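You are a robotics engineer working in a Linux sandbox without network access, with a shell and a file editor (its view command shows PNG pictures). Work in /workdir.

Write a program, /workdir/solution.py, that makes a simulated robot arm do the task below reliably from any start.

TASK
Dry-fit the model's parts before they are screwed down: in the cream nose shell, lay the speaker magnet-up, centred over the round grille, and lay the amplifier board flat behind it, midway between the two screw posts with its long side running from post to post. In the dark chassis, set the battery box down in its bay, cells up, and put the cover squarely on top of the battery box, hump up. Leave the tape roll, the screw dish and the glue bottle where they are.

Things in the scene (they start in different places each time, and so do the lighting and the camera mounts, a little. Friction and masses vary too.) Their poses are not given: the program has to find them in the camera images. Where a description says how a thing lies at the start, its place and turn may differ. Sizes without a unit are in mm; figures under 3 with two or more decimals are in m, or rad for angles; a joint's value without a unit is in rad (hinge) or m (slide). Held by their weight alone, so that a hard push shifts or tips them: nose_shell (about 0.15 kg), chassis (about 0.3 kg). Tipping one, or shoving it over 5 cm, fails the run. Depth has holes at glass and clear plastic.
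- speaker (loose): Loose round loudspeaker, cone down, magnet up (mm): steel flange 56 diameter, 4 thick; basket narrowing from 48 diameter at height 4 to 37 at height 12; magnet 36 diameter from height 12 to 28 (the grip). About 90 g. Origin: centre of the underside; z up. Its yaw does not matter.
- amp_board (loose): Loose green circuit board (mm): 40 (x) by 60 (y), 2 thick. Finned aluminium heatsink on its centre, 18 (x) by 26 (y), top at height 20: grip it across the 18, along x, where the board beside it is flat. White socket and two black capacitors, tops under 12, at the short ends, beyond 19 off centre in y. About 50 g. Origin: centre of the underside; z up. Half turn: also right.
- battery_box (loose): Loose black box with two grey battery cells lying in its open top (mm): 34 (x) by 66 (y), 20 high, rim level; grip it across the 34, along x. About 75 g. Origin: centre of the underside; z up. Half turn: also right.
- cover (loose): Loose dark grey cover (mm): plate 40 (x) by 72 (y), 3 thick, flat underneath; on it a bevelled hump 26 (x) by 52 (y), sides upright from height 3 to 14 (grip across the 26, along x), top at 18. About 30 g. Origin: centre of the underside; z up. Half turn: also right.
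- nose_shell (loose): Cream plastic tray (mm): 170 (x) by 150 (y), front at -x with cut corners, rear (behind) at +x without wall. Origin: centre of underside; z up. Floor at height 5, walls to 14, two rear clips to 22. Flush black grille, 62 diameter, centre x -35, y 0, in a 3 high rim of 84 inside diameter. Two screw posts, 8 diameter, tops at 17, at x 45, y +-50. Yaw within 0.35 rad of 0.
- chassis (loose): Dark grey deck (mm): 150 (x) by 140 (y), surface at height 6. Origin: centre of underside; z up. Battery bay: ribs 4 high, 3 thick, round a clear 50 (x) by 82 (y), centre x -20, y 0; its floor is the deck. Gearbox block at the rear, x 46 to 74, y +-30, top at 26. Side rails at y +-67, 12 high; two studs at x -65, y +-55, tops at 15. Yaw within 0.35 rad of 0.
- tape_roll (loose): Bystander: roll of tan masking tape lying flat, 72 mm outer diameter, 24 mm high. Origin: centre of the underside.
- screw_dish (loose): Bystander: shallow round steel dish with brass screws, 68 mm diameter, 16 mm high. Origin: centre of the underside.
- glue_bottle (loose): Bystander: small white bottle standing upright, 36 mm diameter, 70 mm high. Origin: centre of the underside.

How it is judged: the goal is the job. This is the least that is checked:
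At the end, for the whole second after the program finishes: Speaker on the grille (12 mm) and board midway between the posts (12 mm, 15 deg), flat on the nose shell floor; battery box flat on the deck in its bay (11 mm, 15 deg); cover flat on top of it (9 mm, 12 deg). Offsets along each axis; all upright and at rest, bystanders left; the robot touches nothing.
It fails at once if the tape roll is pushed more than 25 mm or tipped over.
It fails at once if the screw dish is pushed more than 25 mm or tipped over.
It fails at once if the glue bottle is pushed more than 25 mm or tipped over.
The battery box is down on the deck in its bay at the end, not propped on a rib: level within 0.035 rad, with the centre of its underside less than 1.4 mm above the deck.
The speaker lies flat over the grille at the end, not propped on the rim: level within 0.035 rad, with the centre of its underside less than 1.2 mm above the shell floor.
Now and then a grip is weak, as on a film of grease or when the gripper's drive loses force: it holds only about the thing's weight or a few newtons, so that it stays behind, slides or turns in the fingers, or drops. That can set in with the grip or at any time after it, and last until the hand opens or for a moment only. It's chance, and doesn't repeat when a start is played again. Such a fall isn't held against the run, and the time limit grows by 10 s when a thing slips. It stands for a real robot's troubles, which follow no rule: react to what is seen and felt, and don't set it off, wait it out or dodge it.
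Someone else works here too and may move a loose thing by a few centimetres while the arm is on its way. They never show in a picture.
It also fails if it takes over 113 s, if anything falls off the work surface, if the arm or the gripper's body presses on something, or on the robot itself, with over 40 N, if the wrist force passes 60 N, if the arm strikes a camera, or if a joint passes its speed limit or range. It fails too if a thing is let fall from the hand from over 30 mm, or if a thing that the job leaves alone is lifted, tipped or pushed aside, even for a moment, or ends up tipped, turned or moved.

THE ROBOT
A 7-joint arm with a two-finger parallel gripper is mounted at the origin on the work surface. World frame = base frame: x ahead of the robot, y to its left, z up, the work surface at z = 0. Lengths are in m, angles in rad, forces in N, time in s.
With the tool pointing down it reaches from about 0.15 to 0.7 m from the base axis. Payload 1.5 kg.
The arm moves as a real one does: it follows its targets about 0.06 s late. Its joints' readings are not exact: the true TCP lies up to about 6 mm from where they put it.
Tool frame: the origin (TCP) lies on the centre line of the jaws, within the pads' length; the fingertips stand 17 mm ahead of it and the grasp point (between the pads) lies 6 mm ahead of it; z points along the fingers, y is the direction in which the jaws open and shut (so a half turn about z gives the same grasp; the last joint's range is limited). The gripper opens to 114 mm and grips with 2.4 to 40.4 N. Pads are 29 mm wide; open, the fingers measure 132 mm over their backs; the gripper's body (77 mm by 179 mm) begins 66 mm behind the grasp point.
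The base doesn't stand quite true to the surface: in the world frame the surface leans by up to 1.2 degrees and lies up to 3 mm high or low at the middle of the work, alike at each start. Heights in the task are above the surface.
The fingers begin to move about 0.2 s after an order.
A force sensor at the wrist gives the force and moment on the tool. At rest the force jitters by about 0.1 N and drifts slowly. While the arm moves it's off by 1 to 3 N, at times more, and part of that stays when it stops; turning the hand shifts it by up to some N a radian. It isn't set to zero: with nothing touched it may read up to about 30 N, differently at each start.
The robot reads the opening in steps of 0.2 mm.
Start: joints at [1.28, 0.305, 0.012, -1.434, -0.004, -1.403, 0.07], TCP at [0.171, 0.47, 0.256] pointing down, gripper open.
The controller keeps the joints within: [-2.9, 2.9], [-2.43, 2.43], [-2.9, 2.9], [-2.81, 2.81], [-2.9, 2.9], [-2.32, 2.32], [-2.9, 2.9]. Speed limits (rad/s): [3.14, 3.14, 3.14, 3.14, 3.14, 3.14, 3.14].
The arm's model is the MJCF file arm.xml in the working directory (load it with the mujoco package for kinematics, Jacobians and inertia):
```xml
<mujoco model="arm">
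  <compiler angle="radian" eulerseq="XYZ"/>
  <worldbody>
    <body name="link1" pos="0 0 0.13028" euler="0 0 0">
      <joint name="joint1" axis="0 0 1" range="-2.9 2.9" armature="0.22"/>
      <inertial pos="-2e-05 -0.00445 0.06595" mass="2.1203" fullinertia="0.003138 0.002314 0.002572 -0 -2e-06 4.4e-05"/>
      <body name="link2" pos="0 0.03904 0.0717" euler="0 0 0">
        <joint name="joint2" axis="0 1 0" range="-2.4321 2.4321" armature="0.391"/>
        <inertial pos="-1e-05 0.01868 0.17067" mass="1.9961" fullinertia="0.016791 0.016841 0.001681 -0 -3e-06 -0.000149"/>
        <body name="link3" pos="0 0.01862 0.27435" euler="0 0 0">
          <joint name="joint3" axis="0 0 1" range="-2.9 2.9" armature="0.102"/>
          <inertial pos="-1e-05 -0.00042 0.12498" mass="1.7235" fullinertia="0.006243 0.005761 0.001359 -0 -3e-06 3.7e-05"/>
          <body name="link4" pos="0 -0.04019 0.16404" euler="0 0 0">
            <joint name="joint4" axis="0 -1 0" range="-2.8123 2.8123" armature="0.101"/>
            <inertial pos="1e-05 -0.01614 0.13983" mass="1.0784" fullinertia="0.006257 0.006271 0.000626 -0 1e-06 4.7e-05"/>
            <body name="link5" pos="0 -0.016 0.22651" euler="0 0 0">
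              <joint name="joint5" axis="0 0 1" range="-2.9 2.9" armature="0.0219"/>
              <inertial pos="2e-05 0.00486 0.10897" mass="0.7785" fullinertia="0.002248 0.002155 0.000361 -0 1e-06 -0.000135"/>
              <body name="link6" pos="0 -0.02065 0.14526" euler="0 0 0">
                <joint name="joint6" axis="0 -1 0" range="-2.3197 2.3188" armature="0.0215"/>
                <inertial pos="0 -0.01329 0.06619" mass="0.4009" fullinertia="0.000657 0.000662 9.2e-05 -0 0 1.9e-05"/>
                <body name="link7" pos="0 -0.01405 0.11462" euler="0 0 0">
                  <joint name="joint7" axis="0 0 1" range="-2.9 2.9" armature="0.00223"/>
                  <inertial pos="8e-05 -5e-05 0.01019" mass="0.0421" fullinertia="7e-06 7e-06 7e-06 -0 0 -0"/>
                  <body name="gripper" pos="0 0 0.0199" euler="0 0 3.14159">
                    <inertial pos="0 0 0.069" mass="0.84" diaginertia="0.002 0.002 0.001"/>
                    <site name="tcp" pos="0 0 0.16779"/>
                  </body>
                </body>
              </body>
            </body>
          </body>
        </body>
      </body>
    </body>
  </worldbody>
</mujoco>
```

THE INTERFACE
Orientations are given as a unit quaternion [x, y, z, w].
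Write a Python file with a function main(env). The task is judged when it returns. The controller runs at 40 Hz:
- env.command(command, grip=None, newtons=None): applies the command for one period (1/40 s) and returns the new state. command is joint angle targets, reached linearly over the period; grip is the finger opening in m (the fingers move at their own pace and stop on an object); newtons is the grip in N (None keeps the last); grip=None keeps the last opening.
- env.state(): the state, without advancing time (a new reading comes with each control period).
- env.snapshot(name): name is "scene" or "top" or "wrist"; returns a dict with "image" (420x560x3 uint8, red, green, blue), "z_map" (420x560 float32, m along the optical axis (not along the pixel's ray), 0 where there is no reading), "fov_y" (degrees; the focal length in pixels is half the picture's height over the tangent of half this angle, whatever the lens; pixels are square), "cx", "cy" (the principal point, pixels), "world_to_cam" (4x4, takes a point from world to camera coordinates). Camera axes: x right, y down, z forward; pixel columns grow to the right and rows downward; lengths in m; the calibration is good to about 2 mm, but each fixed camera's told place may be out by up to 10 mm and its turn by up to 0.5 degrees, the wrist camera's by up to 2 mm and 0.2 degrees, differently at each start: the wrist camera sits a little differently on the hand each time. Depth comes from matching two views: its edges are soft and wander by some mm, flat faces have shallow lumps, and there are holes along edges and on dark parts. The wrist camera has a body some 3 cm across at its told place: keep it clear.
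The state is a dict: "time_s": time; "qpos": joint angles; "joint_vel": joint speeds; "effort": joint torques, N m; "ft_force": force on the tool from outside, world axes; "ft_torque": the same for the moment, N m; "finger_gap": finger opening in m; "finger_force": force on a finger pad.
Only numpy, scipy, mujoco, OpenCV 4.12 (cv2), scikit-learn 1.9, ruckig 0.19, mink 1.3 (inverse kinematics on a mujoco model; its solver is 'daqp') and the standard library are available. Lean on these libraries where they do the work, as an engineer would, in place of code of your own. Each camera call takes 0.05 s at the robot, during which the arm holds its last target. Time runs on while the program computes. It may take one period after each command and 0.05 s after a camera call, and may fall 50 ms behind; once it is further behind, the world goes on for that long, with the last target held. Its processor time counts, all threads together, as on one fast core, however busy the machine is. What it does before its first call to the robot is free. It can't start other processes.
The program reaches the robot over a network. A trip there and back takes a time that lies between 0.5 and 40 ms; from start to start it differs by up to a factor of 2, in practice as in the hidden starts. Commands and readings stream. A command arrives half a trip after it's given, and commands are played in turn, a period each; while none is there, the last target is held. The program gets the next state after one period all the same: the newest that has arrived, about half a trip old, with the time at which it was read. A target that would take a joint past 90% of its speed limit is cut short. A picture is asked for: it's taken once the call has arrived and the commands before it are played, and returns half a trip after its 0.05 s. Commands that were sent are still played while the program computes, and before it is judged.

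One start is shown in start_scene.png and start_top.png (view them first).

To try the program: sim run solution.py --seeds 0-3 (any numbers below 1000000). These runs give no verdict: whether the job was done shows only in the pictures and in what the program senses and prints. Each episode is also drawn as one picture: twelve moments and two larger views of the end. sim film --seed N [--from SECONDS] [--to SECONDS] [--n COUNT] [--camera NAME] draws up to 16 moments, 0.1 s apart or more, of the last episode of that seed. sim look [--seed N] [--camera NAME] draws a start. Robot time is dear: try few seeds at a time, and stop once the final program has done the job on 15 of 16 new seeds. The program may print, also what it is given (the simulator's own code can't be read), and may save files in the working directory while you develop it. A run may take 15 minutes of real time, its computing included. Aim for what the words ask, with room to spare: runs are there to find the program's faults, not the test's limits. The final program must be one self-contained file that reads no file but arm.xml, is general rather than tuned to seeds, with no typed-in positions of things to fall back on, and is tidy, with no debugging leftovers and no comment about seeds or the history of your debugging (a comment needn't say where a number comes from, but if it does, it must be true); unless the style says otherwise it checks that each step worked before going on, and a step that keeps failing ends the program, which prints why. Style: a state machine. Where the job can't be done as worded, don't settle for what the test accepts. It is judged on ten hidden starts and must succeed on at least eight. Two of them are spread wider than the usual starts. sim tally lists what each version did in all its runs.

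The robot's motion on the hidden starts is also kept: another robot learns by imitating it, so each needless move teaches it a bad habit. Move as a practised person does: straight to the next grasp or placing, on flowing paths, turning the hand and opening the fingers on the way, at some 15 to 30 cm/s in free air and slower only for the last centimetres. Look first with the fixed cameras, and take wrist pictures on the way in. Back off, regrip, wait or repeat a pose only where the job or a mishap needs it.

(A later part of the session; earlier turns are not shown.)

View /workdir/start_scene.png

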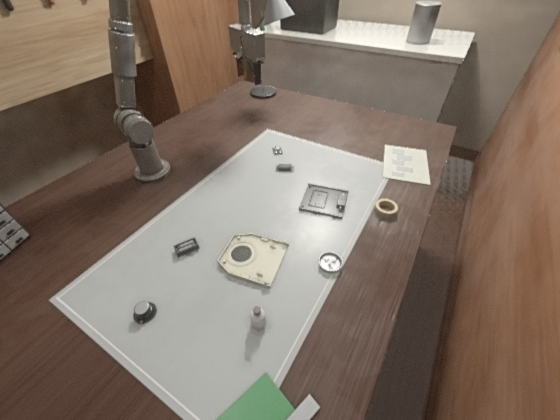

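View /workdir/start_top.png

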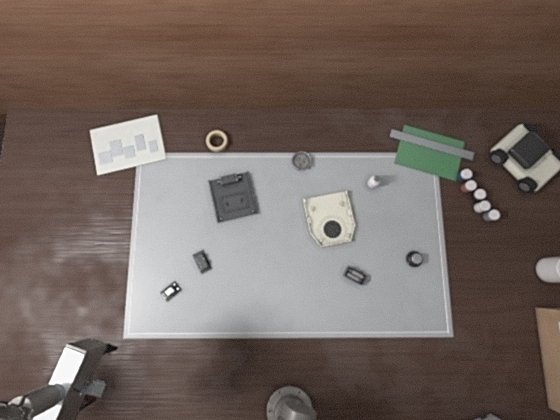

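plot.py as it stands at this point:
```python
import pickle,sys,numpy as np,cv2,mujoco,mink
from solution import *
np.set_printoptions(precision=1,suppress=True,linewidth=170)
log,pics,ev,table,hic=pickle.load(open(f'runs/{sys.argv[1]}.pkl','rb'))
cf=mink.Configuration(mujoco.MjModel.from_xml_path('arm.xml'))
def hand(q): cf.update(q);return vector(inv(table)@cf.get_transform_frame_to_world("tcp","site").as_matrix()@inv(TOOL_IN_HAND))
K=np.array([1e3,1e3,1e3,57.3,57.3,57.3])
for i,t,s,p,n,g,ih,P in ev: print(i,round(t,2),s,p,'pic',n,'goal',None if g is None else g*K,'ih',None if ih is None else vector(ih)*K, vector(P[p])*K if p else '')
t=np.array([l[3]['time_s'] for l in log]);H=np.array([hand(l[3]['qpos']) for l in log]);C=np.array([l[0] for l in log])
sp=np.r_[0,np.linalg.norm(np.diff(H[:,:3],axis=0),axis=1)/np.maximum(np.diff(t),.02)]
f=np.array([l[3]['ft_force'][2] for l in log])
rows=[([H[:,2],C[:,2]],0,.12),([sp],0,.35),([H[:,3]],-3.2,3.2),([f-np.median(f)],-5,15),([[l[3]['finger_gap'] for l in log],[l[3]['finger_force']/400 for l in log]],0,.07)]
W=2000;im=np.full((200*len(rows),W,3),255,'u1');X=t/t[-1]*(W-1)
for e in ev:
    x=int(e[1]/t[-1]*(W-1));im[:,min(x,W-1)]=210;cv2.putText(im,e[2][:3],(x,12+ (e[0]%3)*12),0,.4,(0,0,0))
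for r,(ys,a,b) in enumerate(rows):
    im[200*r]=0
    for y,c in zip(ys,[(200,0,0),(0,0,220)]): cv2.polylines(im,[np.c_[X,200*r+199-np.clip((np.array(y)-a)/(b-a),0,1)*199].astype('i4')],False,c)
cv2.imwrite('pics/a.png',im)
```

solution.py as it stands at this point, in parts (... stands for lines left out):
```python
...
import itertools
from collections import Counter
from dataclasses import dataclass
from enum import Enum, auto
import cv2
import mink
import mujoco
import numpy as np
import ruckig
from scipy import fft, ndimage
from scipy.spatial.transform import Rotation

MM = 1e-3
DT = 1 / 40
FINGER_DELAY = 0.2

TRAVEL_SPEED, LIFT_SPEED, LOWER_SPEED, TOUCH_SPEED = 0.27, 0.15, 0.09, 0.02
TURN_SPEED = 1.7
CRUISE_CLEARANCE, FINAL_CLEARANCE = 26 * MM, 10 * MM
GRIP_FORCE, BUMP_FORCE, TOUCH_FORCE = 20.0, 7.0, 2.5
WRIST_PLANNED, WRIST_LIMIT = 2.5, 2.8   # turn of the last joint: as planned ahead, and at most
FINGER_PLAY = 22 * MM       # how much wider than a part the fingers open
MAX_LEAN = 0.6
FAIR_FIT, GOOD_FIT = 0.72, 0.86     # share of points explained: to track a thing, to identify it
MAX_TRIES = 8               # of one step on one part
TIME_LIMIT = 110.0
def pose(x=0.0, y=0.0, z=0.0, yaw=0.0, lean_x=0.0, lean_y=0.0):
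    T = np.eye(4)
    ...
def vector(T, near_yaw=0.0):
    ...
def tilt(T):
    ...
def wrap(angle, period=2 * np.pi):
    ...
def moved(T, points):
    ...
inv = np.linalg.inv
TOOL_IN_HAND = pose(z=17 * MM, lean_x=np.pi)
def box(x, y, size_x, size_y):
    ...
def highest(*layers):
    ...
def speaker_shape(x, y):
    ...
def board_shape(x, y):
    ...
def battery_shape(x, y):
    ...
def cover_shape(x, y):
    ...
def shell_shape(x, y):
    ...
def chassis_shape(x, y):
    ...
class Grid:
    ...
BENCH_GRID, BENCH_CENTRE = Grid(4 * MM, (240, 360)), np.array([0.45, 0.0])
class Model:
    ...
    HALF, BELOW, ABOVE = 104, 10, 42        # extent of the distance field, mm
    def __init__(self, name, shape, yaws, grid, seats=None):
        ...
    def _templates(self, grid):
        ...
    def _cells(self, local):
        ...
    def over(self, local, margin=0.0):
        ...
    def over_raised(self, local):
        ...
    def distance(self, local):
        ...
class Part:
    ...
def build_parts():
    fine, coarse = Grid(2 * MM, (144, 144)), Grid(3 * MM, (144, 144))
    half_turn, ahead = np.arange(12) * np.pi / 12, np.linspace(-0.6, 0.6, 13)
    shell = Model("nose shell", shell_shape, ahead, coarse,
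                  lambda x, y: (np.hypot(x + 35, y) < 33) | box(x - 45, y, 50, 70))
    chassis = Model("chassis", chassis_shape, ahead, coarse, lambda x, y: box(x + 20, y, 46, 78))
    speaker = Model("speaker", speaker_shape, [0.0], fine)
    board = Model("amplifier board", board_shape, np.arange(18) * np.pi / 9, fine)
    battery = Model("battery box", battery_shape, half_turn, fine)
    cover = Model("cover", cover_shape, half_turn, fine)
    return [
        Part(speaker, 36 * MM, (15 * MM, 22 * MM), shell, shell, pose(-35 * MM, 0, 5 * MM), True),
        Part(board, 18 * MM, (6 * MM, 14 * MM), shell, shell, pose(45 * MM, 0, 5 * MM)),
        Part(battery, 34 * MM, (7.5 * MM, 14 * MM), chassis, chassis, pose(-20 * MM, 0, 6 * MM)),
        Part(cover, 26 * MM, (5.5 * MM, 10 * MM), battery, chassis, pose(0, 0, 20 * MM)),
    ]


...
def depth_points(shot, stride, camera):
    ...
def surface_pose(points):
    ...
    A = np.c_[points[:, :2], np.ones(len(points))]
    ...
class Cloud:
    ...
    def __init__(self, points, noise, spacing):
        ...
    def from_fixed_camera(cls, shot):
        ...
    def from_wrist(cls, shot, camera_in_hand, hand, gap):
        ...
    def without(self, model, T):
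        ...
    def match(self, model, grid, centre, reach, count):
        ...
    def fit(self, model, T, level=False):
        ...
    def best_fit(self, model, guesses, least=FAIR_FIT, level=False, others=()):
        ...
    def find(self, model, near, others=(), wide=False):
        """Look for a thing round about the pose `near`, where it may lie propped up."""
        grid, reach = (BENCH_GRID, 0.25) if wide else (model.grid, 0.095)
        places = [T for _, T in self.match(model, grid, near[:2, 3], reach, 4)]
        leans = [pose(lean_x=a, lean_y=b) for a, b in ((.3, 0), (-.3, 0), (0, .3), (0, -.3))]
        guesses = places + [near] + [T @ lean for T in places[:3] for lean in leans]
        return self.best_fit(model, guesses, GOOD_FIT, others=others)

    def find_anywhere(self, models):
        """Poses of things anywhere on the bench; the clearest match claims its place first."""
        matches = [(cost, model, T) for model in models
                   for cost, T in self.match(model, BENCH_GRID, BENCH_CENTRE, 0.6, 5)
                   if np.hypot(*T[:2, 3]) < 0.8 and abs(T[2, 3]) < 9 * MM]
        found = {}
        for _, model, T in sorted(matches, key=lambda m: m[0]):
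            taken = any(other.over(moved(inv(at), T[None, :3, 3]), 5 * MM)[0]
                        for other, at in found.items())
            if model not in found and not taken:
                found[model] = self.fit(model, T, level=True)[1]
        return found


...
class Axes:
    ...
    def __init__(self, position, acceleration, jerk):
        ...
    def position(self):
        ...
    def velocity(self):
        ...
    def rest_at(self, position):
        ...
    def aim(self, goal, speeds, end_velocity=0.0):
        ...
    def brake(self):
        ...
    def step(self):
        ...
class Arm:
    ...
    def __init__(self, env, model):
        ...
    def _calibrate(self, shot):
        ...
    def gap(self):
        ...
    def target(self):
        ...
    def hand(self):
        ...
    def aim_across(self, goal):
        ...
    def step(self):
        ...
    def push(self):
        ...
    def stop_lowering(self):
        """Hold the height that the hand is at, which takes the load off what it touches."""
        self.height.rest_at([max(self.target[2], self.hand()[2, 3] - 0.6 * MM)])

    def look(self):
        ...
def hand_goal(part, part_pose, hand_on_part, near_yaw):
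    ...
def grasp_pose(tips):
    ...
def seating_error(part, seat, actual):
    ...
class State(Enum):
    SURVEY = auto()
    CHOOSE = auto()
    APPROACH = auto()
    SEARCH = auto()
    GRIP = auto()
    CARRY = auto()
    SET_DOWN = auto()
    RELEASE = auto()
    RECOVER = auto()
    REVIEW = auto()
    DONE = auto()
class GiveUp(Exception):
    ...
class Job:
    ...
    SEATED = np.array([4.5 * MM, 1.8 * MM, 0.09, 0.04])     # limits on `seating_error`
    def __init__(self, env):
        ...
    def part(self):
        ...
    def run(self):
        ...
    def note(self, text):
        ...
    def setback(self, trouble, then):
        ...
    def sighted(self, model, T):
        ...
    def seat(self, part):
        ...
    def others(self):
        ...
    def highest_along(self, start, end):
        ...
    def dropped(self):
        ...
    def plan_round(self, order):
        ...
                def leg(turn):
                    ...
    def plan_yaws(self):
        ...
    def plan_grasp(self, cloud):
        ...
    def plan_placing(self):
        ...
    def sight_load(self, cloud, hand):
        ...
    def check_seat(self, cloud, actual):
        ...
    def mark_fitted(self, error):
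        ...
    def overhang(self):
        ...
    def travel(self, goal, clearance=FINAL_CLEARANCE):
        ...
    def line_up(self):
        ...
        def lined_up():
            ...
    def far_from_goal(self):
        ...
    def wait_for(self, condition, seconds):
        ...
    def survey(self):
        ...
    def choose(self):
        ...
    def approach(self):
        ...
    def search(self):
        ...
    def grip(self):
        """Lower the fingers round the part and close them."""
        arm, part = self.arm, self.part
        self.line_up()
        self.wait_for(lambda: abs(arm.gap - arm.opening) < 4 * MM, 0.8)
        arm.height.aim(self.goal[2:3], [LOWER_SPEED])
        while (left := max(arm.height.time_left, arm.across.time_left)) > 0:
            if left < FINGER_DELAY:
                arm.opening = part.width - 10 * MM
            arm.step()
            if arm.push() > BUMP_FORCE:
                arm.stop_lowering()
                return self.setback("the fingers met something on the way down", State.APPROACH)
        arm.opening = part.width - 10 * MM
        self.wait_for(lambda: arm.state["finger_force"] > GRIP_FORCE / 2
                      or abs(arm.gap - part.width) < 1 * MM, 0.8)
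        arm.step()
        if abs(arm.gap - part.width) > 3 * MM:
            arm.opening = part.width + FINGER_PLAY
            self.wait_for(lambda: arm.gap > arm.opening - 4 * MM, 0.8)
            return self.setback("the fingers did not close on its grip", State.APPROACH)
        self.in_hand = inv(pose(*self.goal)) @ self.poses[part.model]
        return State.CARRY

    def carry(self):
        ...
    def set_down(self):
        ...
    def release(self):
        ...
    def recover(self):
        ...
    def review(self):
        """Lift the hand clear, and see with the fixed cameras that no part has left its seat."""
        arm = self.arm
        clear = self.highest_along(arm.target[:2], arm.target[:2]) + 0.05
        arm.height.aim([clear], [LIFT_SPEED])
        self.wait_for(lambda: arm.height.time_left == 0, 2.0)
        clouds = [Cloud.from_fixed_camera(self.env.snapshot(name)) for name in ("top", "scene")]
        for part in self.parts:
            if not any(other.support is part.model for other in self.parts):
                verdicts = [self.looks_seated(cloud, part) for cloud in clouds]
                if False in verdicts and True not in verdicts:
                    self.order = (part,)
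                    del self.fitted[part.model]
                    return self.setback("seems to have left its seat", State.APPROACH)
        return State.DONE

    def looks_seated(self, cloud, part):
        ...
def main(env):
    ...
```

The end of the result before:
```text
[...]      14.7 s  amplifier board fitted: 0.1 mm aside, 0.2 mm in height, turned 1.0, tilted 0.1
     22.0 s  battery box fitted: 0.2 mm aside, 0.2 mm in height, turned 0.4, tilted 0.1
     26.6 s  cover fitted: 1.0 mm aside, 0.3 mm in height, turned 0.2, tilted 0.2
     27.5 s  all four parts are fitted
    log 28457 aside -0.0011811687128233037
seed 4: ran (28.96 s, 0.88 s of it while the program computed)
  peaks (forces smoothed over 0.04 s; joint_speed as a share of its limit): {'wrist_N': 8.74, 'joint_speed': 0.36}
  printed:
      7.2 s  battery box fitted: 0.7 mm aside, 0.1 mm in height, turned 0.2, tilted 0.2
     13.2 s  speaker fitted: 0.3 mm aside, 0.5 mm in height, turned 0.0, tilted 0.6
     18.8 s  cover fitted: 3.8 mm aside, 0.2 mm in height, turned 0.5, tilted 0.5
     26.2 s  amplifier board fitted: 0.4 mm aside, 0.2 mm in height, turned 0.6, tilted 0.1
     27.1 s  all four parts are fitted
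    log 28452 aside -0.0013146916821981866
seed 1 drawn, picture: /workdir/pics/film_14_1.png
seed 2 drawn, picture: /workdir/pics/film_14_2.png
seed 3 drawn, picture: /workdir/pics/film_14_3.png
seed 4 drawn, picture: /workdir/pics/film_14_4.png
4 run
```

```bash
cd /workdir; python plot.py 28457 | sed -n 8,20p; cp pics/a.png pics/b.png; python plot.py 28452 | grep cover; python - <<'E'
import pickle
log=pickle.load(open('/workdir/runs/28457.pkl','rb'))[0]
for c,q,g,s in log:
    if 8.5<s['time_s']<9.8: print(round(s['time_s'],2),(c[:3]*1e3).round(1),round(s['finger_gap']*1e3,1),round(s['finger_force'],1),s['ft_force'].round(1))
E
sim tally
```

View /workdir/pics/b.png

View /workdir/pics/film_14_4.png

```text
220 6.28 CHOOSE speaker pic 6 goal [450.8 -37.1  20.6  93.2   0.    0. ] ih None [451.6 -37.2   6.1  30.1  -0.6   0. ]
220 6.28 APPROACH amplifier board pic 6 goal [450.8 -37.1  20.6  93.2   0.    0. ] ih None [ 401.1 -348.4    1.7 -165.5   -0.     0. ]
295 8.22 GRIP amplifier board pic 7 goal [ 400.2 -348.5    7.2  110.    -0.     0. ] ih None [ 400.2 -348.5    1.2 -160.    -0.2    0. ]
330 9.16 CARRY amplifier board pic 7 goal [ 400.2 -348.5    7.2  110.    -0.     0. ] ih [ 0.   0.  -6.  90.   0.1  0.2] [ 400.2 -348.5    1.2 -160.    -0.2    0. ]
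346 9.56 RECOVER amplifier board pic 7 goal [530.6 -33.9  11.6  92.7   0.    0. ] ih [ 0.   0.  -6.  90.   0.1  0.2] [ 400.2 -348.5    1.2 -160.    -0.2    0. ]
360 9.91 APPROACH amplifier board pic 7 goal [530.6 -33.9  11.6  92.7   0.    0. ] ih None [ 397.5 -346.1    1.2 -160.2   -0.     0. ]
387 10.58 GRIP amplifier board pic 8 goal [ 397.6 -347.9    7.2  110.3   -0.     0. ] ih None [ 397.6 -347.9    1.2 -159.7   -0.2    0.1]
421 11.5 CARRY amplifier board pic 8 goal [ 397.6 -347.9    7.2  110.3   -0.     0. ] ih [ 0.   0.  -6.  90.   0.2  0.1] [ 397.6 -347.9    1.2 -159.7   -0.2    0.1]
495 13.35 SET_DOWN amplifier board pic 9 goal [530.7 -33.9  16.5  92.1   0.    0. ] ih [ -0.2   0.2 -10.6  90.5   0.3  -0.6] [ 397.6 -347.9    1.2 -159.7   -0.2    0.1]
527 14.28 RELEASE amplifier board pic 10 goal [530.7 -33.9  16.5  92.1   0.    0. ] ih [ -0.2   0.2 -10.6  90.   -0.   -0.1] [ 397.6 -347.9    1.2 -159.7   -0.2    0.1]
541 14.69 CHOOSE amplifier board pic 11 goal [530.7 -33.9  16.5  92.1   0.    0. ] ih None [ 530.8  -33.8    5.9 -178.2   -0.2    0.1]
541 14.69 APPROACH battery box pic 11 goal [530.7 -33.9  16.5  92.1   0.    0. ] ih None [ 462.2 -400.8    0.1  137.8   -0.     0. ]
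626 16.89 GRIP battery box pic 12 goal [ 459.2 -403.5    9.1   43.8   -0.     0. ] ih None [ 459.2 -403.5    1.6  133.8   -0.1   -0.1]
486 13.25 APPROACH cover pic 10 goal [588.3 143.4  20.4  31.3   0.    0. ] ih None [487.2 346.7   0.2 112.9  -0.    0. ]
542 14.72 GRIP cover pic 11 goal [487.5 347.    5.8  19.2  -0.    0. ] ih None [487.5 347.    0.3 109.2   0.1  -0. ]
577 15.68 CARRY cover pic 11 goal [487.5 347.    5.8  19.2  -0.    0. ] ih [ 0.   0.  -5.5 90.   0.1 -0.1] [487.5 347.    0.3 109.2   0.1  -0. ]
657 17.68 SET_DOWN cover pic 12 goal [522.3 -31.3  32.   77.    0.    0. ] ih [ 0.1  0.1 -5.1 90.   0.2 -0.3] [487.5 347.    0.3 109.2   0.1  -0. ]
681 18.41 RELEASE cover pic 13 goal [522.3 -31.3  32.   77.    0.    0. ] ih [ 0.1  0.1 -5.1 90.3  0.2 -0.1] [487.5 347.    0.3 109.2   0.1  -0. ]
695 18.84 CHOOSE cover pic 14 goal [522.3 -31.3  32.   77.    0.    0. ] ih None [526.  -31.8  26.6 167.2   0.    0.2]
8.51 [ 400.7 -348.4   25.7] 40.0 0.0 [2.2 0.2 0.3]
8.53 [ 400.7 -348.4   24. ] 40.0 0.0 [2.  0.2 0.4]
8.56 [ 400.6 -348.5   22. ] 40.0 0.0 [2.3 0.5 0.4]
8.58 [ 400.6 -348.5   19.9] 40.0 0.0 [2.  0.5 0.6]
8.61 [ 400.5 -348.5   17.8] 40.0 0.0 [2.1 0.3 0.3]
8.63 [ 400.5 -348.5   15.7] 40.0 0.0 [1.8 0.6 0.3]
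8.66 [ 400.5 -348.5   13.7] 40.0 0.0 [1.8 0.8 0.4]
8.68 [ 400.4 -348.5   11.9] 40.0 0.0 [2.  0.4 0.5]
8.71 [ 400.4 -348.5   10.3] 40.0 0.0 [ 2.5  1.  -0.2]
8.73 [ 400.3 -348.5    9. ] 40.0 0.0 [ 1.8  0.7 -0.4]
8.76 [ 400.3 -348.5    8.2] 40.0 0.0 [ 1.7  0.5 -0.2]
8.78 [ 400.2 -348.5    7.6] 40.0 0.0 [ 1.6  0.6 -0.2]
8.81 [ 400.2 -348.5    7.3] 40.0 0.0 [ 1.8  0.  -0.3]
8.83 [ 400.2 -348.5    7.2] 40.0 0.0 [ 1.5  0.5 -0. ]
8.86 [ 400.2 -348.5    7.2] 40.0 0.0 [ 1.8  0.3 -0.4]
8.88 [ 400.2 -348.5    7.2] 40.0 0.0 [ 1.6  0.1 -0.2]
8.91 [ 400.2 -348.5    7.2] 39.9 0.0 [ 1.6  0.4 -0.1]
8.93 [ 400.2 -348.5    7.2] 38.8 0.0 [1.9 0.5 0.2]
8.96 [ 400.2 -348.5    7.2] 36.9 0.0 [2.  0.4 0.2]
8.98 [ 400.2 -348.5    7.2] 34.7 0.0 [2.1 0.2 0.1]
9.01 [ 400.2 -348.5    7.2] 32.2 0.0 [ 1.9  0.5 -0. ]
9.03 [ 400.2 -348.5    7.2] 29.5 0.0 [ 1.8  0.6 -0.1]
9.06 [ 400.2 -348.5    7.2] 26.8 0.0 [1.7 0.6 0.1]
9.08 [ 400.2 -348.5    7.2] 24.0 0.0 [1.9 0.6 0.1]
9.11 [ 400.2 -348.5    7.2] 21.4 0.0 [1.9 0.9 0. ]
9.13 [ 400.2 -348.5    7.2] 18.5 0.1 [ 2.   0.4 -0.1]
9.16 [ 400.2 -348.5    7.2] 17.9 20.0 [2.  0.6 0.4]
9.18 [ 400.2 -348.5    7.2] 17.9 20.0 [1.8 0.3 0.1]
9.21 [ 400.2 -348.5    7.3] 17.9 20.0 [1.8 0.5 0.5]
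9.23 [ 400.2 -348.5    7.6] 17.9 20.0 [1.8 0.5 0.1]
9.26 [ 400.2 -348.5    8. ] 17.9 20.0 [1.8 0.7 0.4]
9.28 [ 400.2 -348.5    8.8] 17.9 20.0 [1.8 0.4 0.3]
9.31 [ 400.2 -348.5   10. ] 17.9 20.0 [1.6 0.5 0.2]
9.33 [ 400.2 -348.5   11.6] 17.9 20.0 [1.7 0.4 0.3]
9.36 [ 400.2 -348.5   13.7] 17.9 8.4 [ 1.8  0.4 -0.1]
9.38 [ 400.2 -348.5   16.2] 18.1 3.5 [ 2.5 -0.3 -1.7]
9.41 [ 400.2 -348.4   19.1] 18.1 1.8 [ 2.2  0.1 -1. ]
9.43 [ 400.3 -348.3   22.3] 18.1 1.5 [ 1.2  0.7 -0.9]
9.46 [ 400.4 -347.9   25.8] 18.1 1.4 [ 1.5  0.2 -0.8]
9.48 [ 400.6 -347.4   29.4] 17.9 1.3 [1.3 0.3 0. ]
9.51 [ 401.  -346.5   33.1] 17.7 0.9 [ 1.7  0.6 -0.5]
9.53 [ 401.5 -345.4   36.9] 14.1 0.0 [1.5 0.2 0.3]
9.56 [ 402.1 -343.8   40.6] 11.6 0.0 [ 1.9 -0.4  0.8]
9.58 [ 402.9 -341.9   44.4] 10.0 0.0 [1.5 0.1 0.8]
9.61 [ 403.9 -339.5   48. ] 9.3 0.0 [ 2.7 -0.7  0.1]
9.63 [ 404.9 -336.9   51.5] 8.8 0.0 [ 0.9 -1.2  0.5]
9.66 [ 405.9 -333.9   54.7] 8.5 0.0 [ 1.  -0.6  0.6]
9.68 [ 406.9 -330.8   57.6] 8.3 0.0 [ 1.  -0.9  0.7]
9.71 [ 407.8 -327.4   60.1] 8.2 0.0 [ 0.8 -0.7  0.4]
9.73 [ 408.5 -324.    62.1] 8.2 0.0 [ 1.2 -1.   0.5]
9.76 [ 409.1 -320.5   63.7] 8.0 0.0 [2.2 1.1 0.9]
9.78 [ 409.4 -317.    64.9] 8.2 0.0 [1.6 0.7 0.6]
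version 1, probe.py: 1 runs, on seeds 0; peak wrist force 0 N, highest fall 0 mm, largest shift of a thing to be left alone 0 mm
version 2, probe2.py: 1 runs, on seeds 0; peak wrist force 6 N, highest fall 0 mm, largest shift of a thing to be left alone 0 mm
version 3, probe.py: 6 runs, on seeds 1-6; peak wrist force 0 N, highest fall 0 mm, largest shift of a thing to be left alone 0 mm
version 4, dev.py: 2 runs, on seeds 0-1; peak wrist force 8 N, highest fall 0 mm, largest shift of a thing to be left alone 0 mm
version 5, dev.py: 4 runs, on seeds 1-4; peak wrist force 9 N, highest fall 0 mm, largest shift of a thing to be left alone 0 mm
The program as it stands hasn't run.
```

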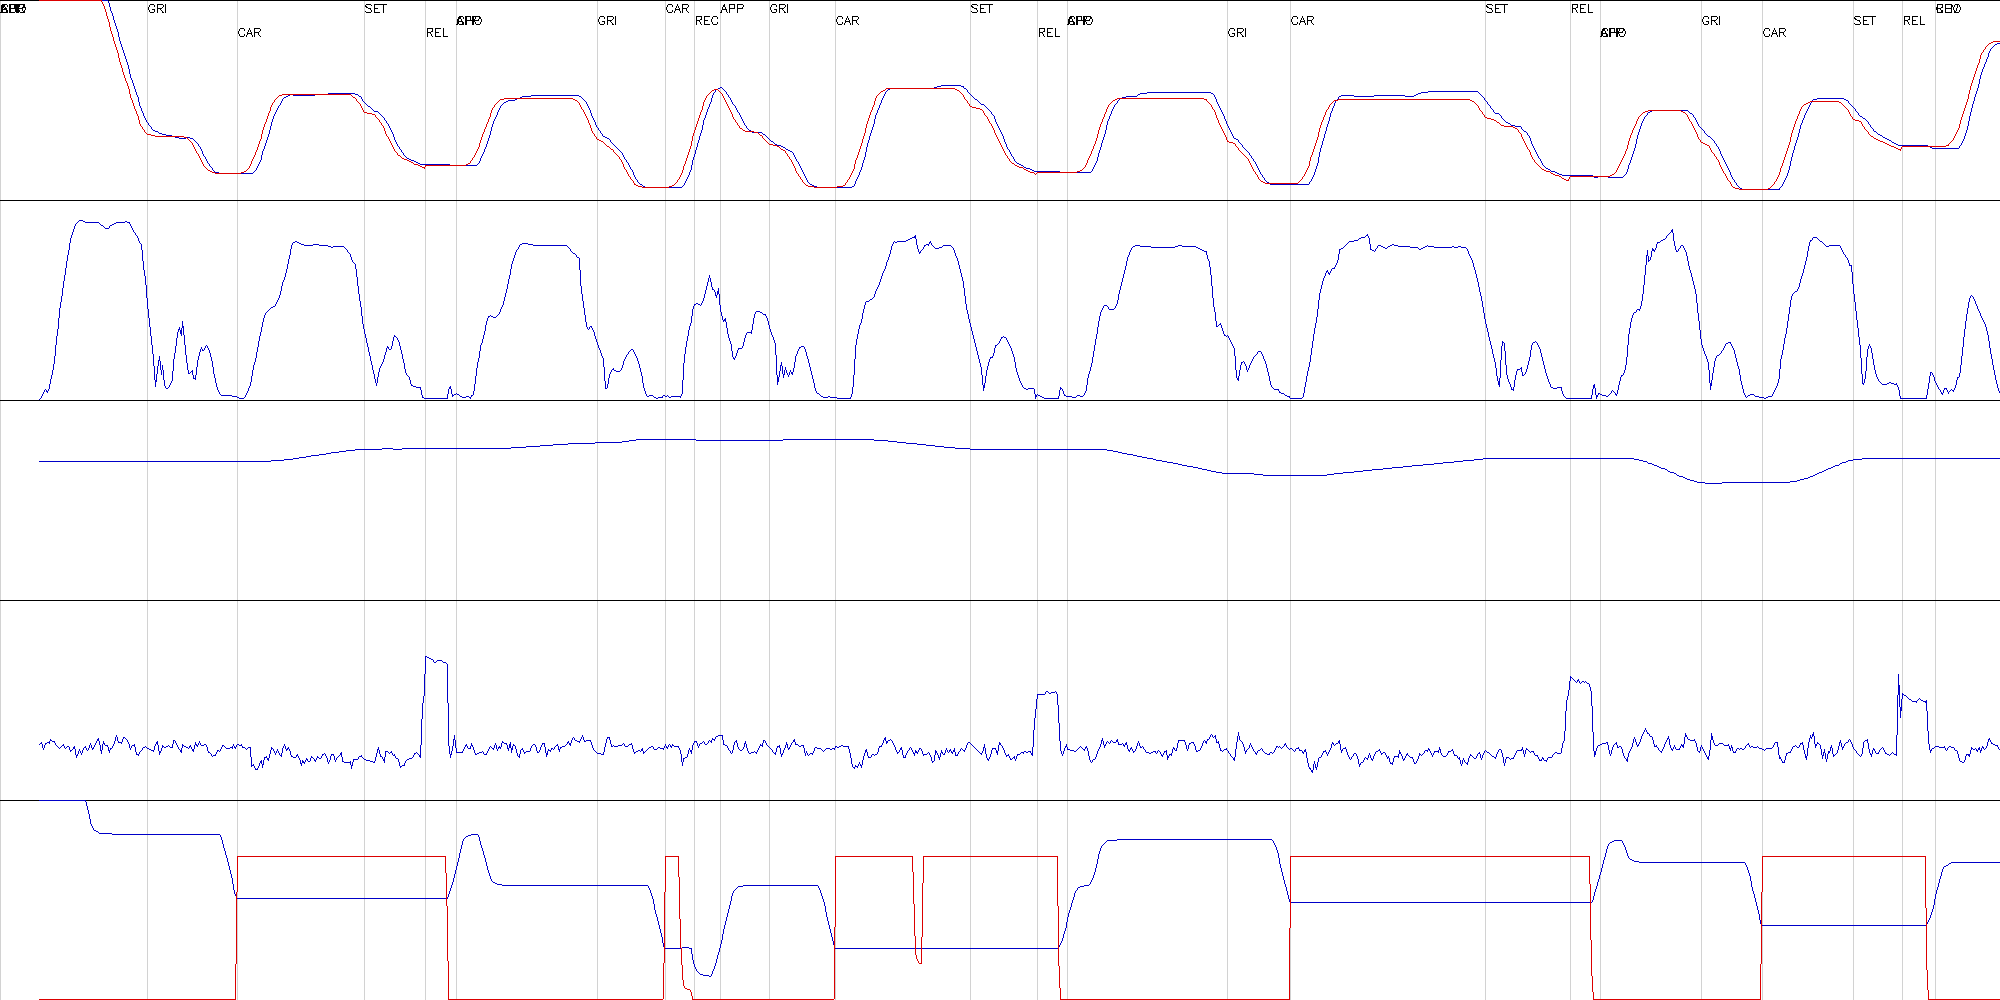

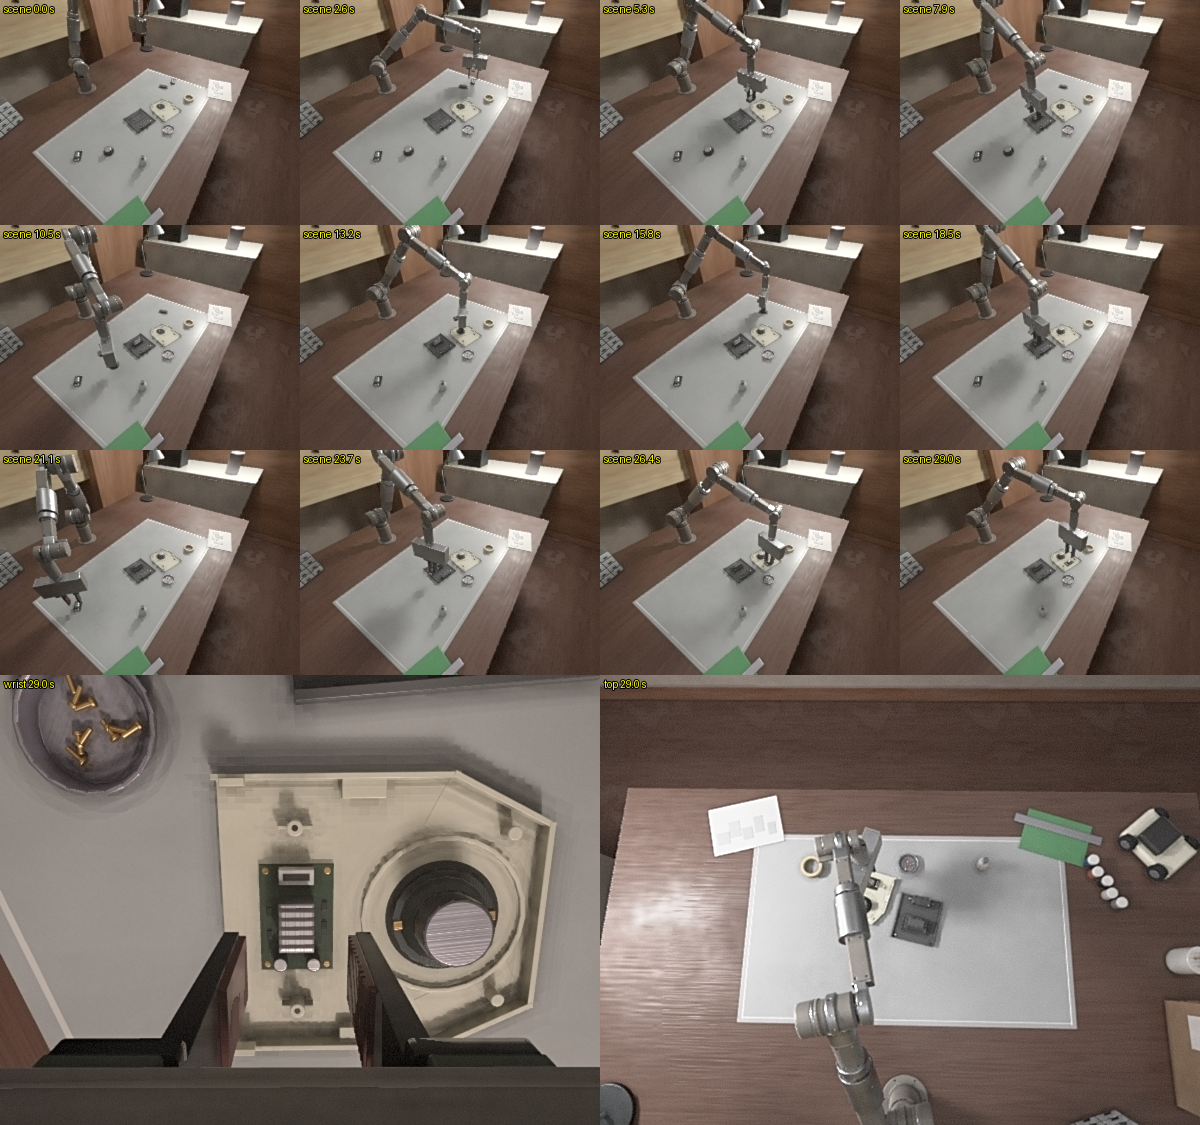

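```bash
cd /workdir; cat > t2.py <<'E'
import sys;sys.argv=['','28452']
import io,contextlib
with contextlib.redirect_stdout(io.StringIO()): exec(open('plot.py').read())
for i in range(645,697): print(i,round(t[i],2),C[i,:4]*K[:4],(H[i]-C[i])*K,log[i][3]['ft_force'])
import glob,types
parts=build_parts();MD={m.name:m for p in parts for m in(p.model,p.fixture)}
for fn in glob.glob('runs/2*.pkl'):
    log,pics,ev,table,_=pickle.load(open(fn,'rb'));P=ev[-1][-1]
    J=types.SimpleNamespace(poses={MD[k]:T for k,T in P.items()})
    cl=[Cloud.from_fixed_camera(s) for s in pics[-2:]]
    for sh in(0,.011):
        J.fitted={p.model:(p.fixture,inv(J.poses[p.fixture])@J.poses[p.model]@pose(y=sh)) for p in parts}
        print(fn,sh,[[Job.looks_seated(J,c,p) for c in cl] for p in(parts[0],parts[1],parts[3])])
E
python t2.py
```

```text
645 17.4 [515.4  10.5  58.6  67.5] [ 0.9 20.1  0.8 -2.2 -0.  -0.2] [-6.8 -0.7 -2.4]
646 17.42 [515.9   4.9  58.6  68.4] [ 0.8 19.2  0.9 -2.2 -0.  -0.2] [-6.9 -0.5 -2.5]
647 17.45 [516.4  -0.4  58.5  69.3] [ 0.6 18.   1.1 -2.3 -0.  -0.2] [-7.  -0.8 -3.2]
648 17.48 [516.9  -5.2  58.3  70.2] [ 0.2 16.4  1.3 -2.3 -0.  -0.2] [-6.3 -0.7 -2.8]
649 17.5 [517.3  -9.6  57.8  71.1] [-0.2 14.6  1.9 -2.4 -0.  -0.3] [-6.9 -0.  -1.9]
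650 17.52 [517.8 -13.6  57.   71.9] [-0.6 12.3  2.8 -2.5 -0.  -0.2] [-7.7  0.3 -2.4]
651 17.55 [518.3 -17.1  55.9  72.8] [-1.1  9.6  4.1 -2.6 -0.1 -0.2] [-7.1 -1.1 -2. ]
652 17.58 [518.7 -20.2  54.5  73.6] [-1.5  7.2  5.5 -2.6 -0.2 -0.2] [-6.3 -1.2 -1.4]
653 17.6 [519.2 -22.9  52.9  74.3] [-2.   5.2  6.7 -2.5 -0.2 -0.2] [-6.7 -1.5 -1.7]
654 17.62 [519.7 -25.1  51.2  75. ] [-2.4  3.5  7.5 -2.3 -0.2 -0.1] [-7.  -2.3 -1.9]
655 17.65 [520.2 -26.9  49.5  75.5] [-2.8  2.2  8.  -2.1 -0.2 -0.1] [-6.5 -1.9 -1.8]
656 17.68 [520.6 -28.3  47.9  76. ] [-3.2  1.1  8.2 -1.8 -0.2 -0. ] [-6.1 -1.7 -1.7]
657 17.83 [521.1 -29.3  46.3  76.3] [-0.2 -2.2  4.1 -0.4 -0.1 -0.3] [-6.8 -0.8 -1.8]
658 17.86 [521.5 -30.   44.8  76.5] [-0.8 -1.1  5.4 -0.6 -0.1 -0.2] [-7.  -0.7 -2. ]
659 17.88 [521.8 -30.4  43.3  76.7] [-1.4 -0.2  6.5 -0.7 -0.1 -0.1] [-7.  -1.  -1.4]
660 17.91 [522.  -30.7  41.7  76.8] [-1.9  0.7  7.  -0.6 -0.1  0. ] [-6.9  0.  -1.5]
661 17.93 [522.  -30.8  40.2  76.8] [-1.9  1.6  7.  -0.4 -0.   0.1] [-7.6  0.1 -2. ]
662 17.96 [522.1 -30.9  38.8  76.8] [-1.   1.8  6.7 -0.2 -0.   0. ] [-6.9  0.8 -2.8]
663 17.98 [522.1 -30.9  37.6  76.8] [ 0.2  1.1  6.4 -0.  -0.1 -0.1] [-6.5 -1.2 -2.6]
664 18.01 [522.2 -30.9  36.7  76.8] [ 1.4  0.7  5.9  0.1 -0.1 -0.3] [-6.3 -1.  -2.4]
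665 18.03 [522.2 -31.   36.   76.9] [ 2.6  0.4  5.4  0.1 -0.1 -0.4] [-6.7 -1.2 -1.9]
666 18.06 [522.2 -31.1  35.4  76.9] [ 3.5  0.2  4.7  0.  -0.1 -0.6] [-5.4 -1.  -2.2]
667 18.08 [522.3 -31.1  34.9  77. ] [ 3.3  0.2  4.1 -0.  -0.1 -0.5] [-5.6 -1.2 -2.2]
668 18.11 [522.3 -31.2  34.4  77. ] [ 2.6  0.2  3.6 -0.  -0.1 -0.4] [-6.1 -0.7 -2.3]
669 18.13 [522.3 -31.3  34.   77. ] [ 2.   0.2  3.1 -0.  -0.1 -0.3] [-6.6 -0.8 -2.3]
670 18.16 [522.3 -31.3  33.5  77. ] [ 1.4  0.2  2.9  0.  -0.  -0.2] [-6.6 -0.6 -2.7]
671 18.18 [522.3 -31.3  33.   77. ] [ 0.9  0.3  2.7  0.1 -0.  -0.1] [-6.9 -1.3 -2.2]
672 18.21 [522.3 -31.3  32.5  77. ] [ 0.5  0.4  2.6  0.1 -0.   0. ] [-6.9 -1.2 -2.3]
673 18.23 [522.3 -31.3  32.   77. ] [ 0.2  0.5  2.5  0.1 -0.   0.1] [-6.6 -0.9 -2.3]
674 18.26 [522.3 -31.3  31.5  77. ] [ 0.1  0.7  2.3  0.1 -0.   0.1] [-6.7 -0.7 -2.7]
675 18.28 [522.3 -31.3  31.   77. ] [ 0.2  0.6  2.2  0.1 -0.   0. ] [-6.6 -0.8 -2.9]
676 18.31 [522.3 -31.3  30.5  77. ] [ 0.3  0.6  2.1  0.1 -0.   0. ] [-6.6 -0.9 -2.7]
677 18.33 [522.3 -31.3  30.   77. ] [ 0.4  0.4  2.1  0.1 -0.  -0. ] [-6.3 -1.  -2.7]
678 18.36 [522.3 -31.3  29.5  77. ] [ 0.5  0.4  2.2  0.1 -0.  -0. ] [-6.5 -0.3  1.8]
679 18.38 [522.3 -31.3  29.   77. ] [ 0.6  0.3  2.6  0.1 -0.  -0. ] [-6.8 -0.4  5.1]
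680 18.41 [522.3 -31.3  31.1  77. ] [ 0.6  0.3  0.6  0.1 -0.  -0. ] [-7.7 -0.3  5.5]
681 18.52 [522.3 -31.3  31.1  77. ] [ 0.7  0.2  0.6  0.1 -0.  -0. ] [-7.3 -0.2  5.7]
682 18.54 [522.3 -31.3  31.1  77. ] [ 0.7  0.3  0.6  0.1 -0.  -0. ] [-7.2  0.2  5.8]
683 18.57 [522.3 -31.3  31.1  77. ] [ 0.7  0.2  0.6  0.1 -0.  -0. ] [-7.1 -0.3  5.7]
684 18.59 [522.3 -31.3  31.1  77. ] [ 0.7  0.2  0.6  0.1 -0.  -0. ] [-7.2 -0.1  5.7]
685 18.62 [522.3 -31.3  31.1  77. ] [ 0.7  0.2  0.6  0.1 -0.  -0. ] [-7.  -0.2  5.6]
686 18.64 [522.3 -31.3  31.1  77. ] [ 0.7  0.3  0.6  0.1 -0.  -0. ] [-7.  -0.2  5.6]
687 18.67 [522.3 -31.3  31.1  77. ] [ 0.7  0.3  0.6  0.1 -0.  -0. ] [-7.1  0.1  5.7]
688 18.69 [522.3 -31.3  31.1  77. ] [ 0.7  0.2  0.6  0.1 -0.  -0. ] [-7.  -0.2  5.8]
689 18.72 [522.3 -31.3  31.1  77. ] [ 0.7  0.3  0.6  0.1 -0.  -0. ] [-7.1  0.   5.7]
690 18.74 [522.3 -31.3  31.1  77. ] [ 0.8  0.3  0.2  0.  -0.  -0.1] [-6.5 -0.8 -1.7]
691 18.77 [522.3 -31.3  31.1  77. ] [ 0.5  0.3 -0.1  0.1 -0.  -0. ] [-7.  -0.3 -0.8]
692 18.79 [522.3 -31.3  31.1  77. ] [ 0.   0.2  0.   0.1 -0.   0. ] [-7.2 -0.7 -1.8]
693 18.82 [522.3 -31.3  31.1  77. ] [-0.   0.1 -0.2  0.1 -0.   0.1] [-7.2 -0.2  1.5]
694 18.84 [522.3 -31.3  31.1  77. ] [ 0.1  0.1 -0.1  0.1 -0.   0. ] [-6.7 -0.7 -1.9]
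695 18.95 [522.3 -31.3  31.1  77. ] [-0.2 -0.1 -0.3  0.1 -0.   0.1] [-7.  -0.9 -1.5]
696 18.98 [522.3 -31.3  31.2  77. ] [-0.2 -0.1 -0.4  0.1 -0.   0.1] [-6.8 -1.  -1.9]
runs/28452.pkl 0 [[None, None], [None, None], [True, True]]
runs/28452.pkl 0.011 [[None, None], [None, None], [False, False]]
runs/28453.pkl 0 [[True, True], [True, True], [None, True]]
runs/28453.pkl 0.011 [[False, False], [True, False], [None, None]]
runs/28457.pkl 0 [[True, True], [True, True], [None, True]]
runs/28457.pkl 0.011 [[False, None], [True, False], [None, False]]
runs/28603.pkl 0 [[None, None], [None, None], [True, True]]
runs/28603.pkl 0.011 [[None, None], [True, None], [False, False]]
```

```bash
cd /workdir; cat > t3.py <<'E'
import glob,pickle
from solution import *
np.set_printoptions(precision=1,suppress=True,linewidth=170)
ims=[]
for fn in sorted(glob.glob('runs/2*.pkl')):
    log,pics,ev,table,(told,mount)=pickle.load(open(fn,'rb'))
    out=[]
    for s in [p for p in pics if p['name']=='wrist'][:6]:
        P,ok=depth_points(s,1,mount);x,y,z=P[ok].T*1e3;g=s['st']['finger_gap']*500
        face=(abs(x-14.5)<4)&(abs(y)>g+1)&(abs(y)<g+6)&(z<15)&(z>-6)
        pad=(abs(x)<10)&(abs(abs(y)-g)<1.5)&(z<15)&(z>-6)
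        out.append([np.percentile(z[face],2) if face.any() else 0,np.percentile(z[pad],2) if pad.any() else 0,np.median(x[(abs(x-14.5)<4)&(abs(y)>g+1)&(abs(y)<g+6)&(z<40)&(z>10)])])
        if s is pics[0]:
            im=np.zeros((500,400,3),'u1');k=(z<40)&(z>-9)
            for a,b,c in zip(x[k],abs(y[k])-g,z[k]): cv2.circle(im,(int(200+a*10),int(400-c*10)),0,(255,255,255) if b<1 else (0,255,255))
            im[400]=100;ims.append(im)
    print(fn,np.array(out).T)
cv2.imwrite('pics/a.png',np.hstack(ims))
E
python t3.py
```

View /workdir/pics/a.png

```text
runs/28452.pkl [[ 2.1  2.6  3.   1.7 -5.9  2.6]
 [ 2.   5.4 12.4 12.4  0.   4.6]
 [14.6 14.7 14.7 14.7 14.9 14.6]]
runs/28453.pkl [[ 4.9  3.8 -4.4 -3.8 -5.3  3.2]
 [ 4.3  9.2 13.7 14.1  0.   5.5]
 [13.5 13.4 13.6 13.5 13.7 13.4]]
runs/28457.pkl [[ 3.4  3.5  5.5  4.9  4.5  5.4]
 [ 4.4  5.4 -5.2 -5.1  0.   9.4]
 [14.3 14.5 14.4 14.4 14.7 14.4]]
runs/28603.pkl [[ 2.6  3.5  4.9  3.8 -5.6  2.9]
 [ 3.7  4.2 11.5 11.6  0.   5.8]
 [12.9 13.  13.  13.  13.1 12.8]]
```

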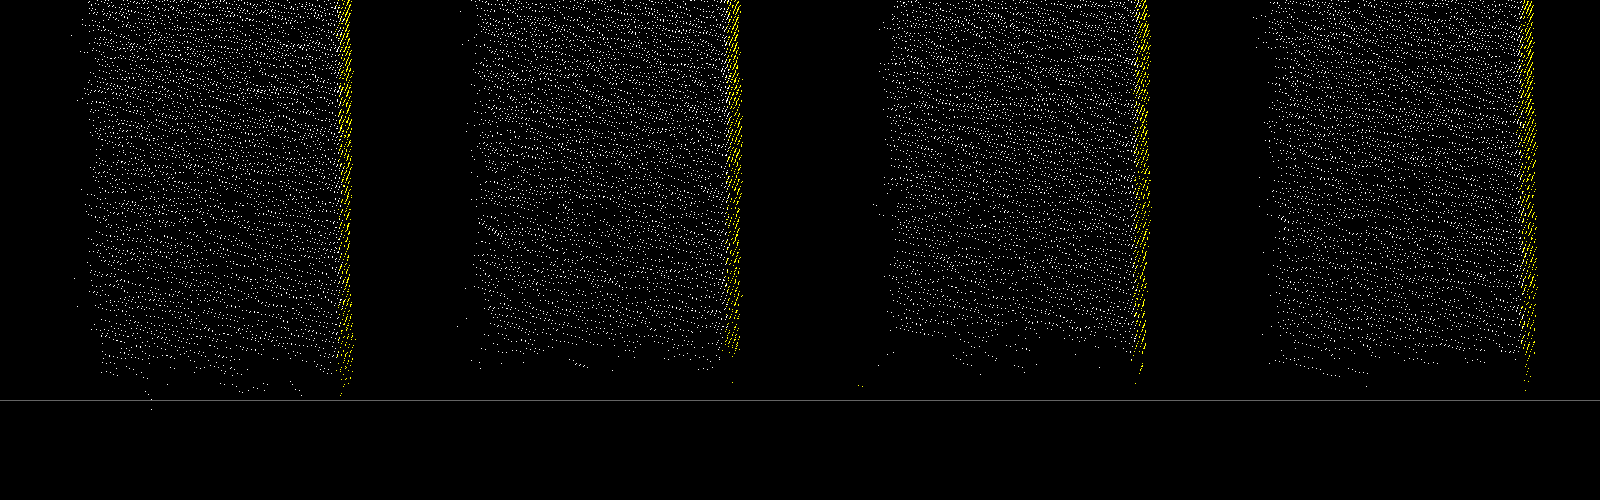

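```bash
cd /workdir; cat > ed.py <<'E'
s=open('solution.py').read()
def rep(a,b,n=1):
    global s
    assert s.count(a)==n,(a,s.count(a)); s=s.replace(a,b)
def between(a,b,new):
    global s
    i=s.index(a);j=s.index(b,i);s=s[:i]+new+s[j:]
def save(): open('solution.py','w').write(s)
E
python - <<'E'
exec(open('ed.py').read())
rep("(15 * MM, 22 * MM)","(15.5 * MM, 22 * MM)");rep("(6 * MM, 14 * MM)","(7 * MM, 14 * MM)");rep("(7.5 * MM, 14 * MM)","(8 * MM, 14 * MM)");rep("(5.5 * MM, 10 * MM)","(6.8 * MM, 10 * MM)")
rep("self.hand()[2, 3] - 0.6 * MM","self.hand()[2, 3] + 0.1 * MM")
rep("FINGER_DELAY = 0.2\n","FINGER_LEAD = 0.3           # the fingers are slow to start, so they are ordered shut ahead\n")
rep("left < FINGER_DELAY","left < FINGER_LEAD")
rep("see with the fixed cameras that","see that")
rep('''for name in ("top", "scene")]
''','''for name in ("top", "scene")]
        clouds.append(arm.look()[0])
''')
between("        for part in self.parts:\n            if not any(other.support","\n\ndef main",'''        for fixture in self.fixtures:
            views = [(cloud, cloud.find_near(fixture, self.poses[fixture])) for cloud in clouds]
            for part in self.parts:
                hidden = any(other.support is part.model for other in self.parts)
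                if part.fixture is fixture and not hidden and self.has_shifted(part, views):
                    self.order = (part,)
                    del self.fitted[part.model]
                    return self.setback("seems to have left its seat", State.APPROACH)
        return State.DONE

    def has_shifted(self, part, views):
        """Whether its seat is in clear view, and yet no view shows the part there."""
        in_view = False
        for cloud, fixture_pose in views:
            if fixture_pose is None:
                continue
            expected = fixture_pose @ self.fitted[part.model][1]
            covered = part.model.over(moved(inv(expected), cloud.points)).sum()
            in_view |= covered * cloud.spacing ** 2 > 0.6 * part.model.area
            actual = cloud.find_near(part.model, expected)
            if actual is not None and seating_error(part, expected, actual)[0] < 6 * MM:
                return False
        return in_view
''')
rep('''    def find_anywhere(''','''    def find_near(self, model, near):
        """Look for a thing lying level within a few centimetres of the pose `near`."""
        places = self.match(model, model.grid, near[:2, 3], 0.05, 1)
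        return self.best_fit(model, (T for _, T in places), level=True)

    def find_anywhere(''')
save()
E
cat > t4.py <<'E'
import glob,pickle,types,sys,time
from solution import *
parts=build_parts();MD={m.name:m for p in parts for m in(p.model,p.fixture)}
for fn in sorted(glob.glob('runs/2*.pkl')):
    log,pics,ev,table,_=pickle.load(open(fn,'rb'));P=ev[-1][-1]
    J=types.SimpleNamespace(poses={MD[k]:T for k,T in P.items()})
    cl=[Cloud.from_fixed_camera(s) for s in pics[-3:] if s['name']!='wrist']
    for sh in(0,.011):
        J.fitted={p.model:(p.fixture,inv(J.poses[p.fixture])@J.poses[p.model]@pose(y=sh)) for p in parts}
        print(fn,sh,[[(None if (F:=c.find_near(p.fixture,J.poses[p.fixture])) is None else bool(Job.has_shifted(J,p,[(c,F)]))) for c in cl] for p in(parts[0],parts[1],parts[3])])
E
python t4.py
```

```text
runs/28452.pkl 0 [[False, None], [False, None], [True, True]]
runs/28452.pkl 0.011 [[False, None], [False, None], [True, True]]
runs/28453.pkl 0 [[False, False], [False, False], [False, True]]
runs/28453.pkl 0.011 [[True, True], [True, True], [False, False]]
runs/28457.pkl 0 [[False, True], [False, True], [False, True]]
runs/28457.pkl 0.011 [[True, False], [True, True], [False, True]]
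runs/28603.pkl 0 [[False, None], [False, None], [True, True]]
runs/28603.pkl 0.011 [[False, None], [True, None], [True, True]]
```

```bash
cd /workdir; python - <<'E'
exec(open('ed.py').read())
rep("(T for _, T in places), level=True)","[T for _, T in places] + [near], level=True)")
save()
E
python t4.py; cat >> t4.py <<'E'
    for c in cl:
        for f in (parts[0].fixture,parts[2].fixture):
            F=c.find_near(f,J.poses[f])
            if F is not None: print('    ',f.name,round(c.fit(f,F,True)[0],2),((F-J.poses[f])[:3,3]*1e3).round(1))
E
python t4.py | grep '^  '
```

```text
runs/28452.pkl 0 [[False, False], [False, False], [False, False]]
runs/28452.pkl 0.011 [[False, False], [False, True], [True, True]]
runs/28453.pkl 0 [[False, False], [False, False], [False, False]]
runs/28453.pkl 0.011 [[True, True], [True, True], [False, False]]
runs/28457.pkl 0 [[False, False], [False, False], [False, False]]
runs/28457.pkl 0.011 [[True, False], [True, True], [False, True]]
runs/28603.pkl 0 [[False, False], [False, False], [False, False]]
runs/28603.pkl 0.011 [[False, False], [False, False], [True, True]]
     nose shell 0.99 [-6.2  3.  -0.7]
     chassis 0.98 [-3.9  5.6 -0.8]
     nose shell 1.0 [-7.6  6.1 -0.8]
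     chassis 0.99 [-6.2  4.  -0.8]
     nose shell 1.0 [-4.5 19.6 -0.4]
     chassis 0.98 [-8.4 18.1 -1.1]
     nose shell 1.0 [ 3.8  4.8 -1.1]
     chassis 1.0 [ 0.5  5.1 -1.2]
     nose shell 1.0 [ 1.4 -1.5 -0.8]
     chassis 1.0 [-2.6 -1.2 -0.7]
     nose shell 1.0 [-0.3  4.1 -0.8]
     chassis 0.99 [-3.7  5.5 -0.8]
     nose shell 1.0 [6.5 5.4 0.4]
     chassis 0.99 [11.3  8.5  0.5]
     nose shell 0.99 [-3.7  9.1  0.6]
     chassis 0.98 [-2.7 13.5  0.1]
```

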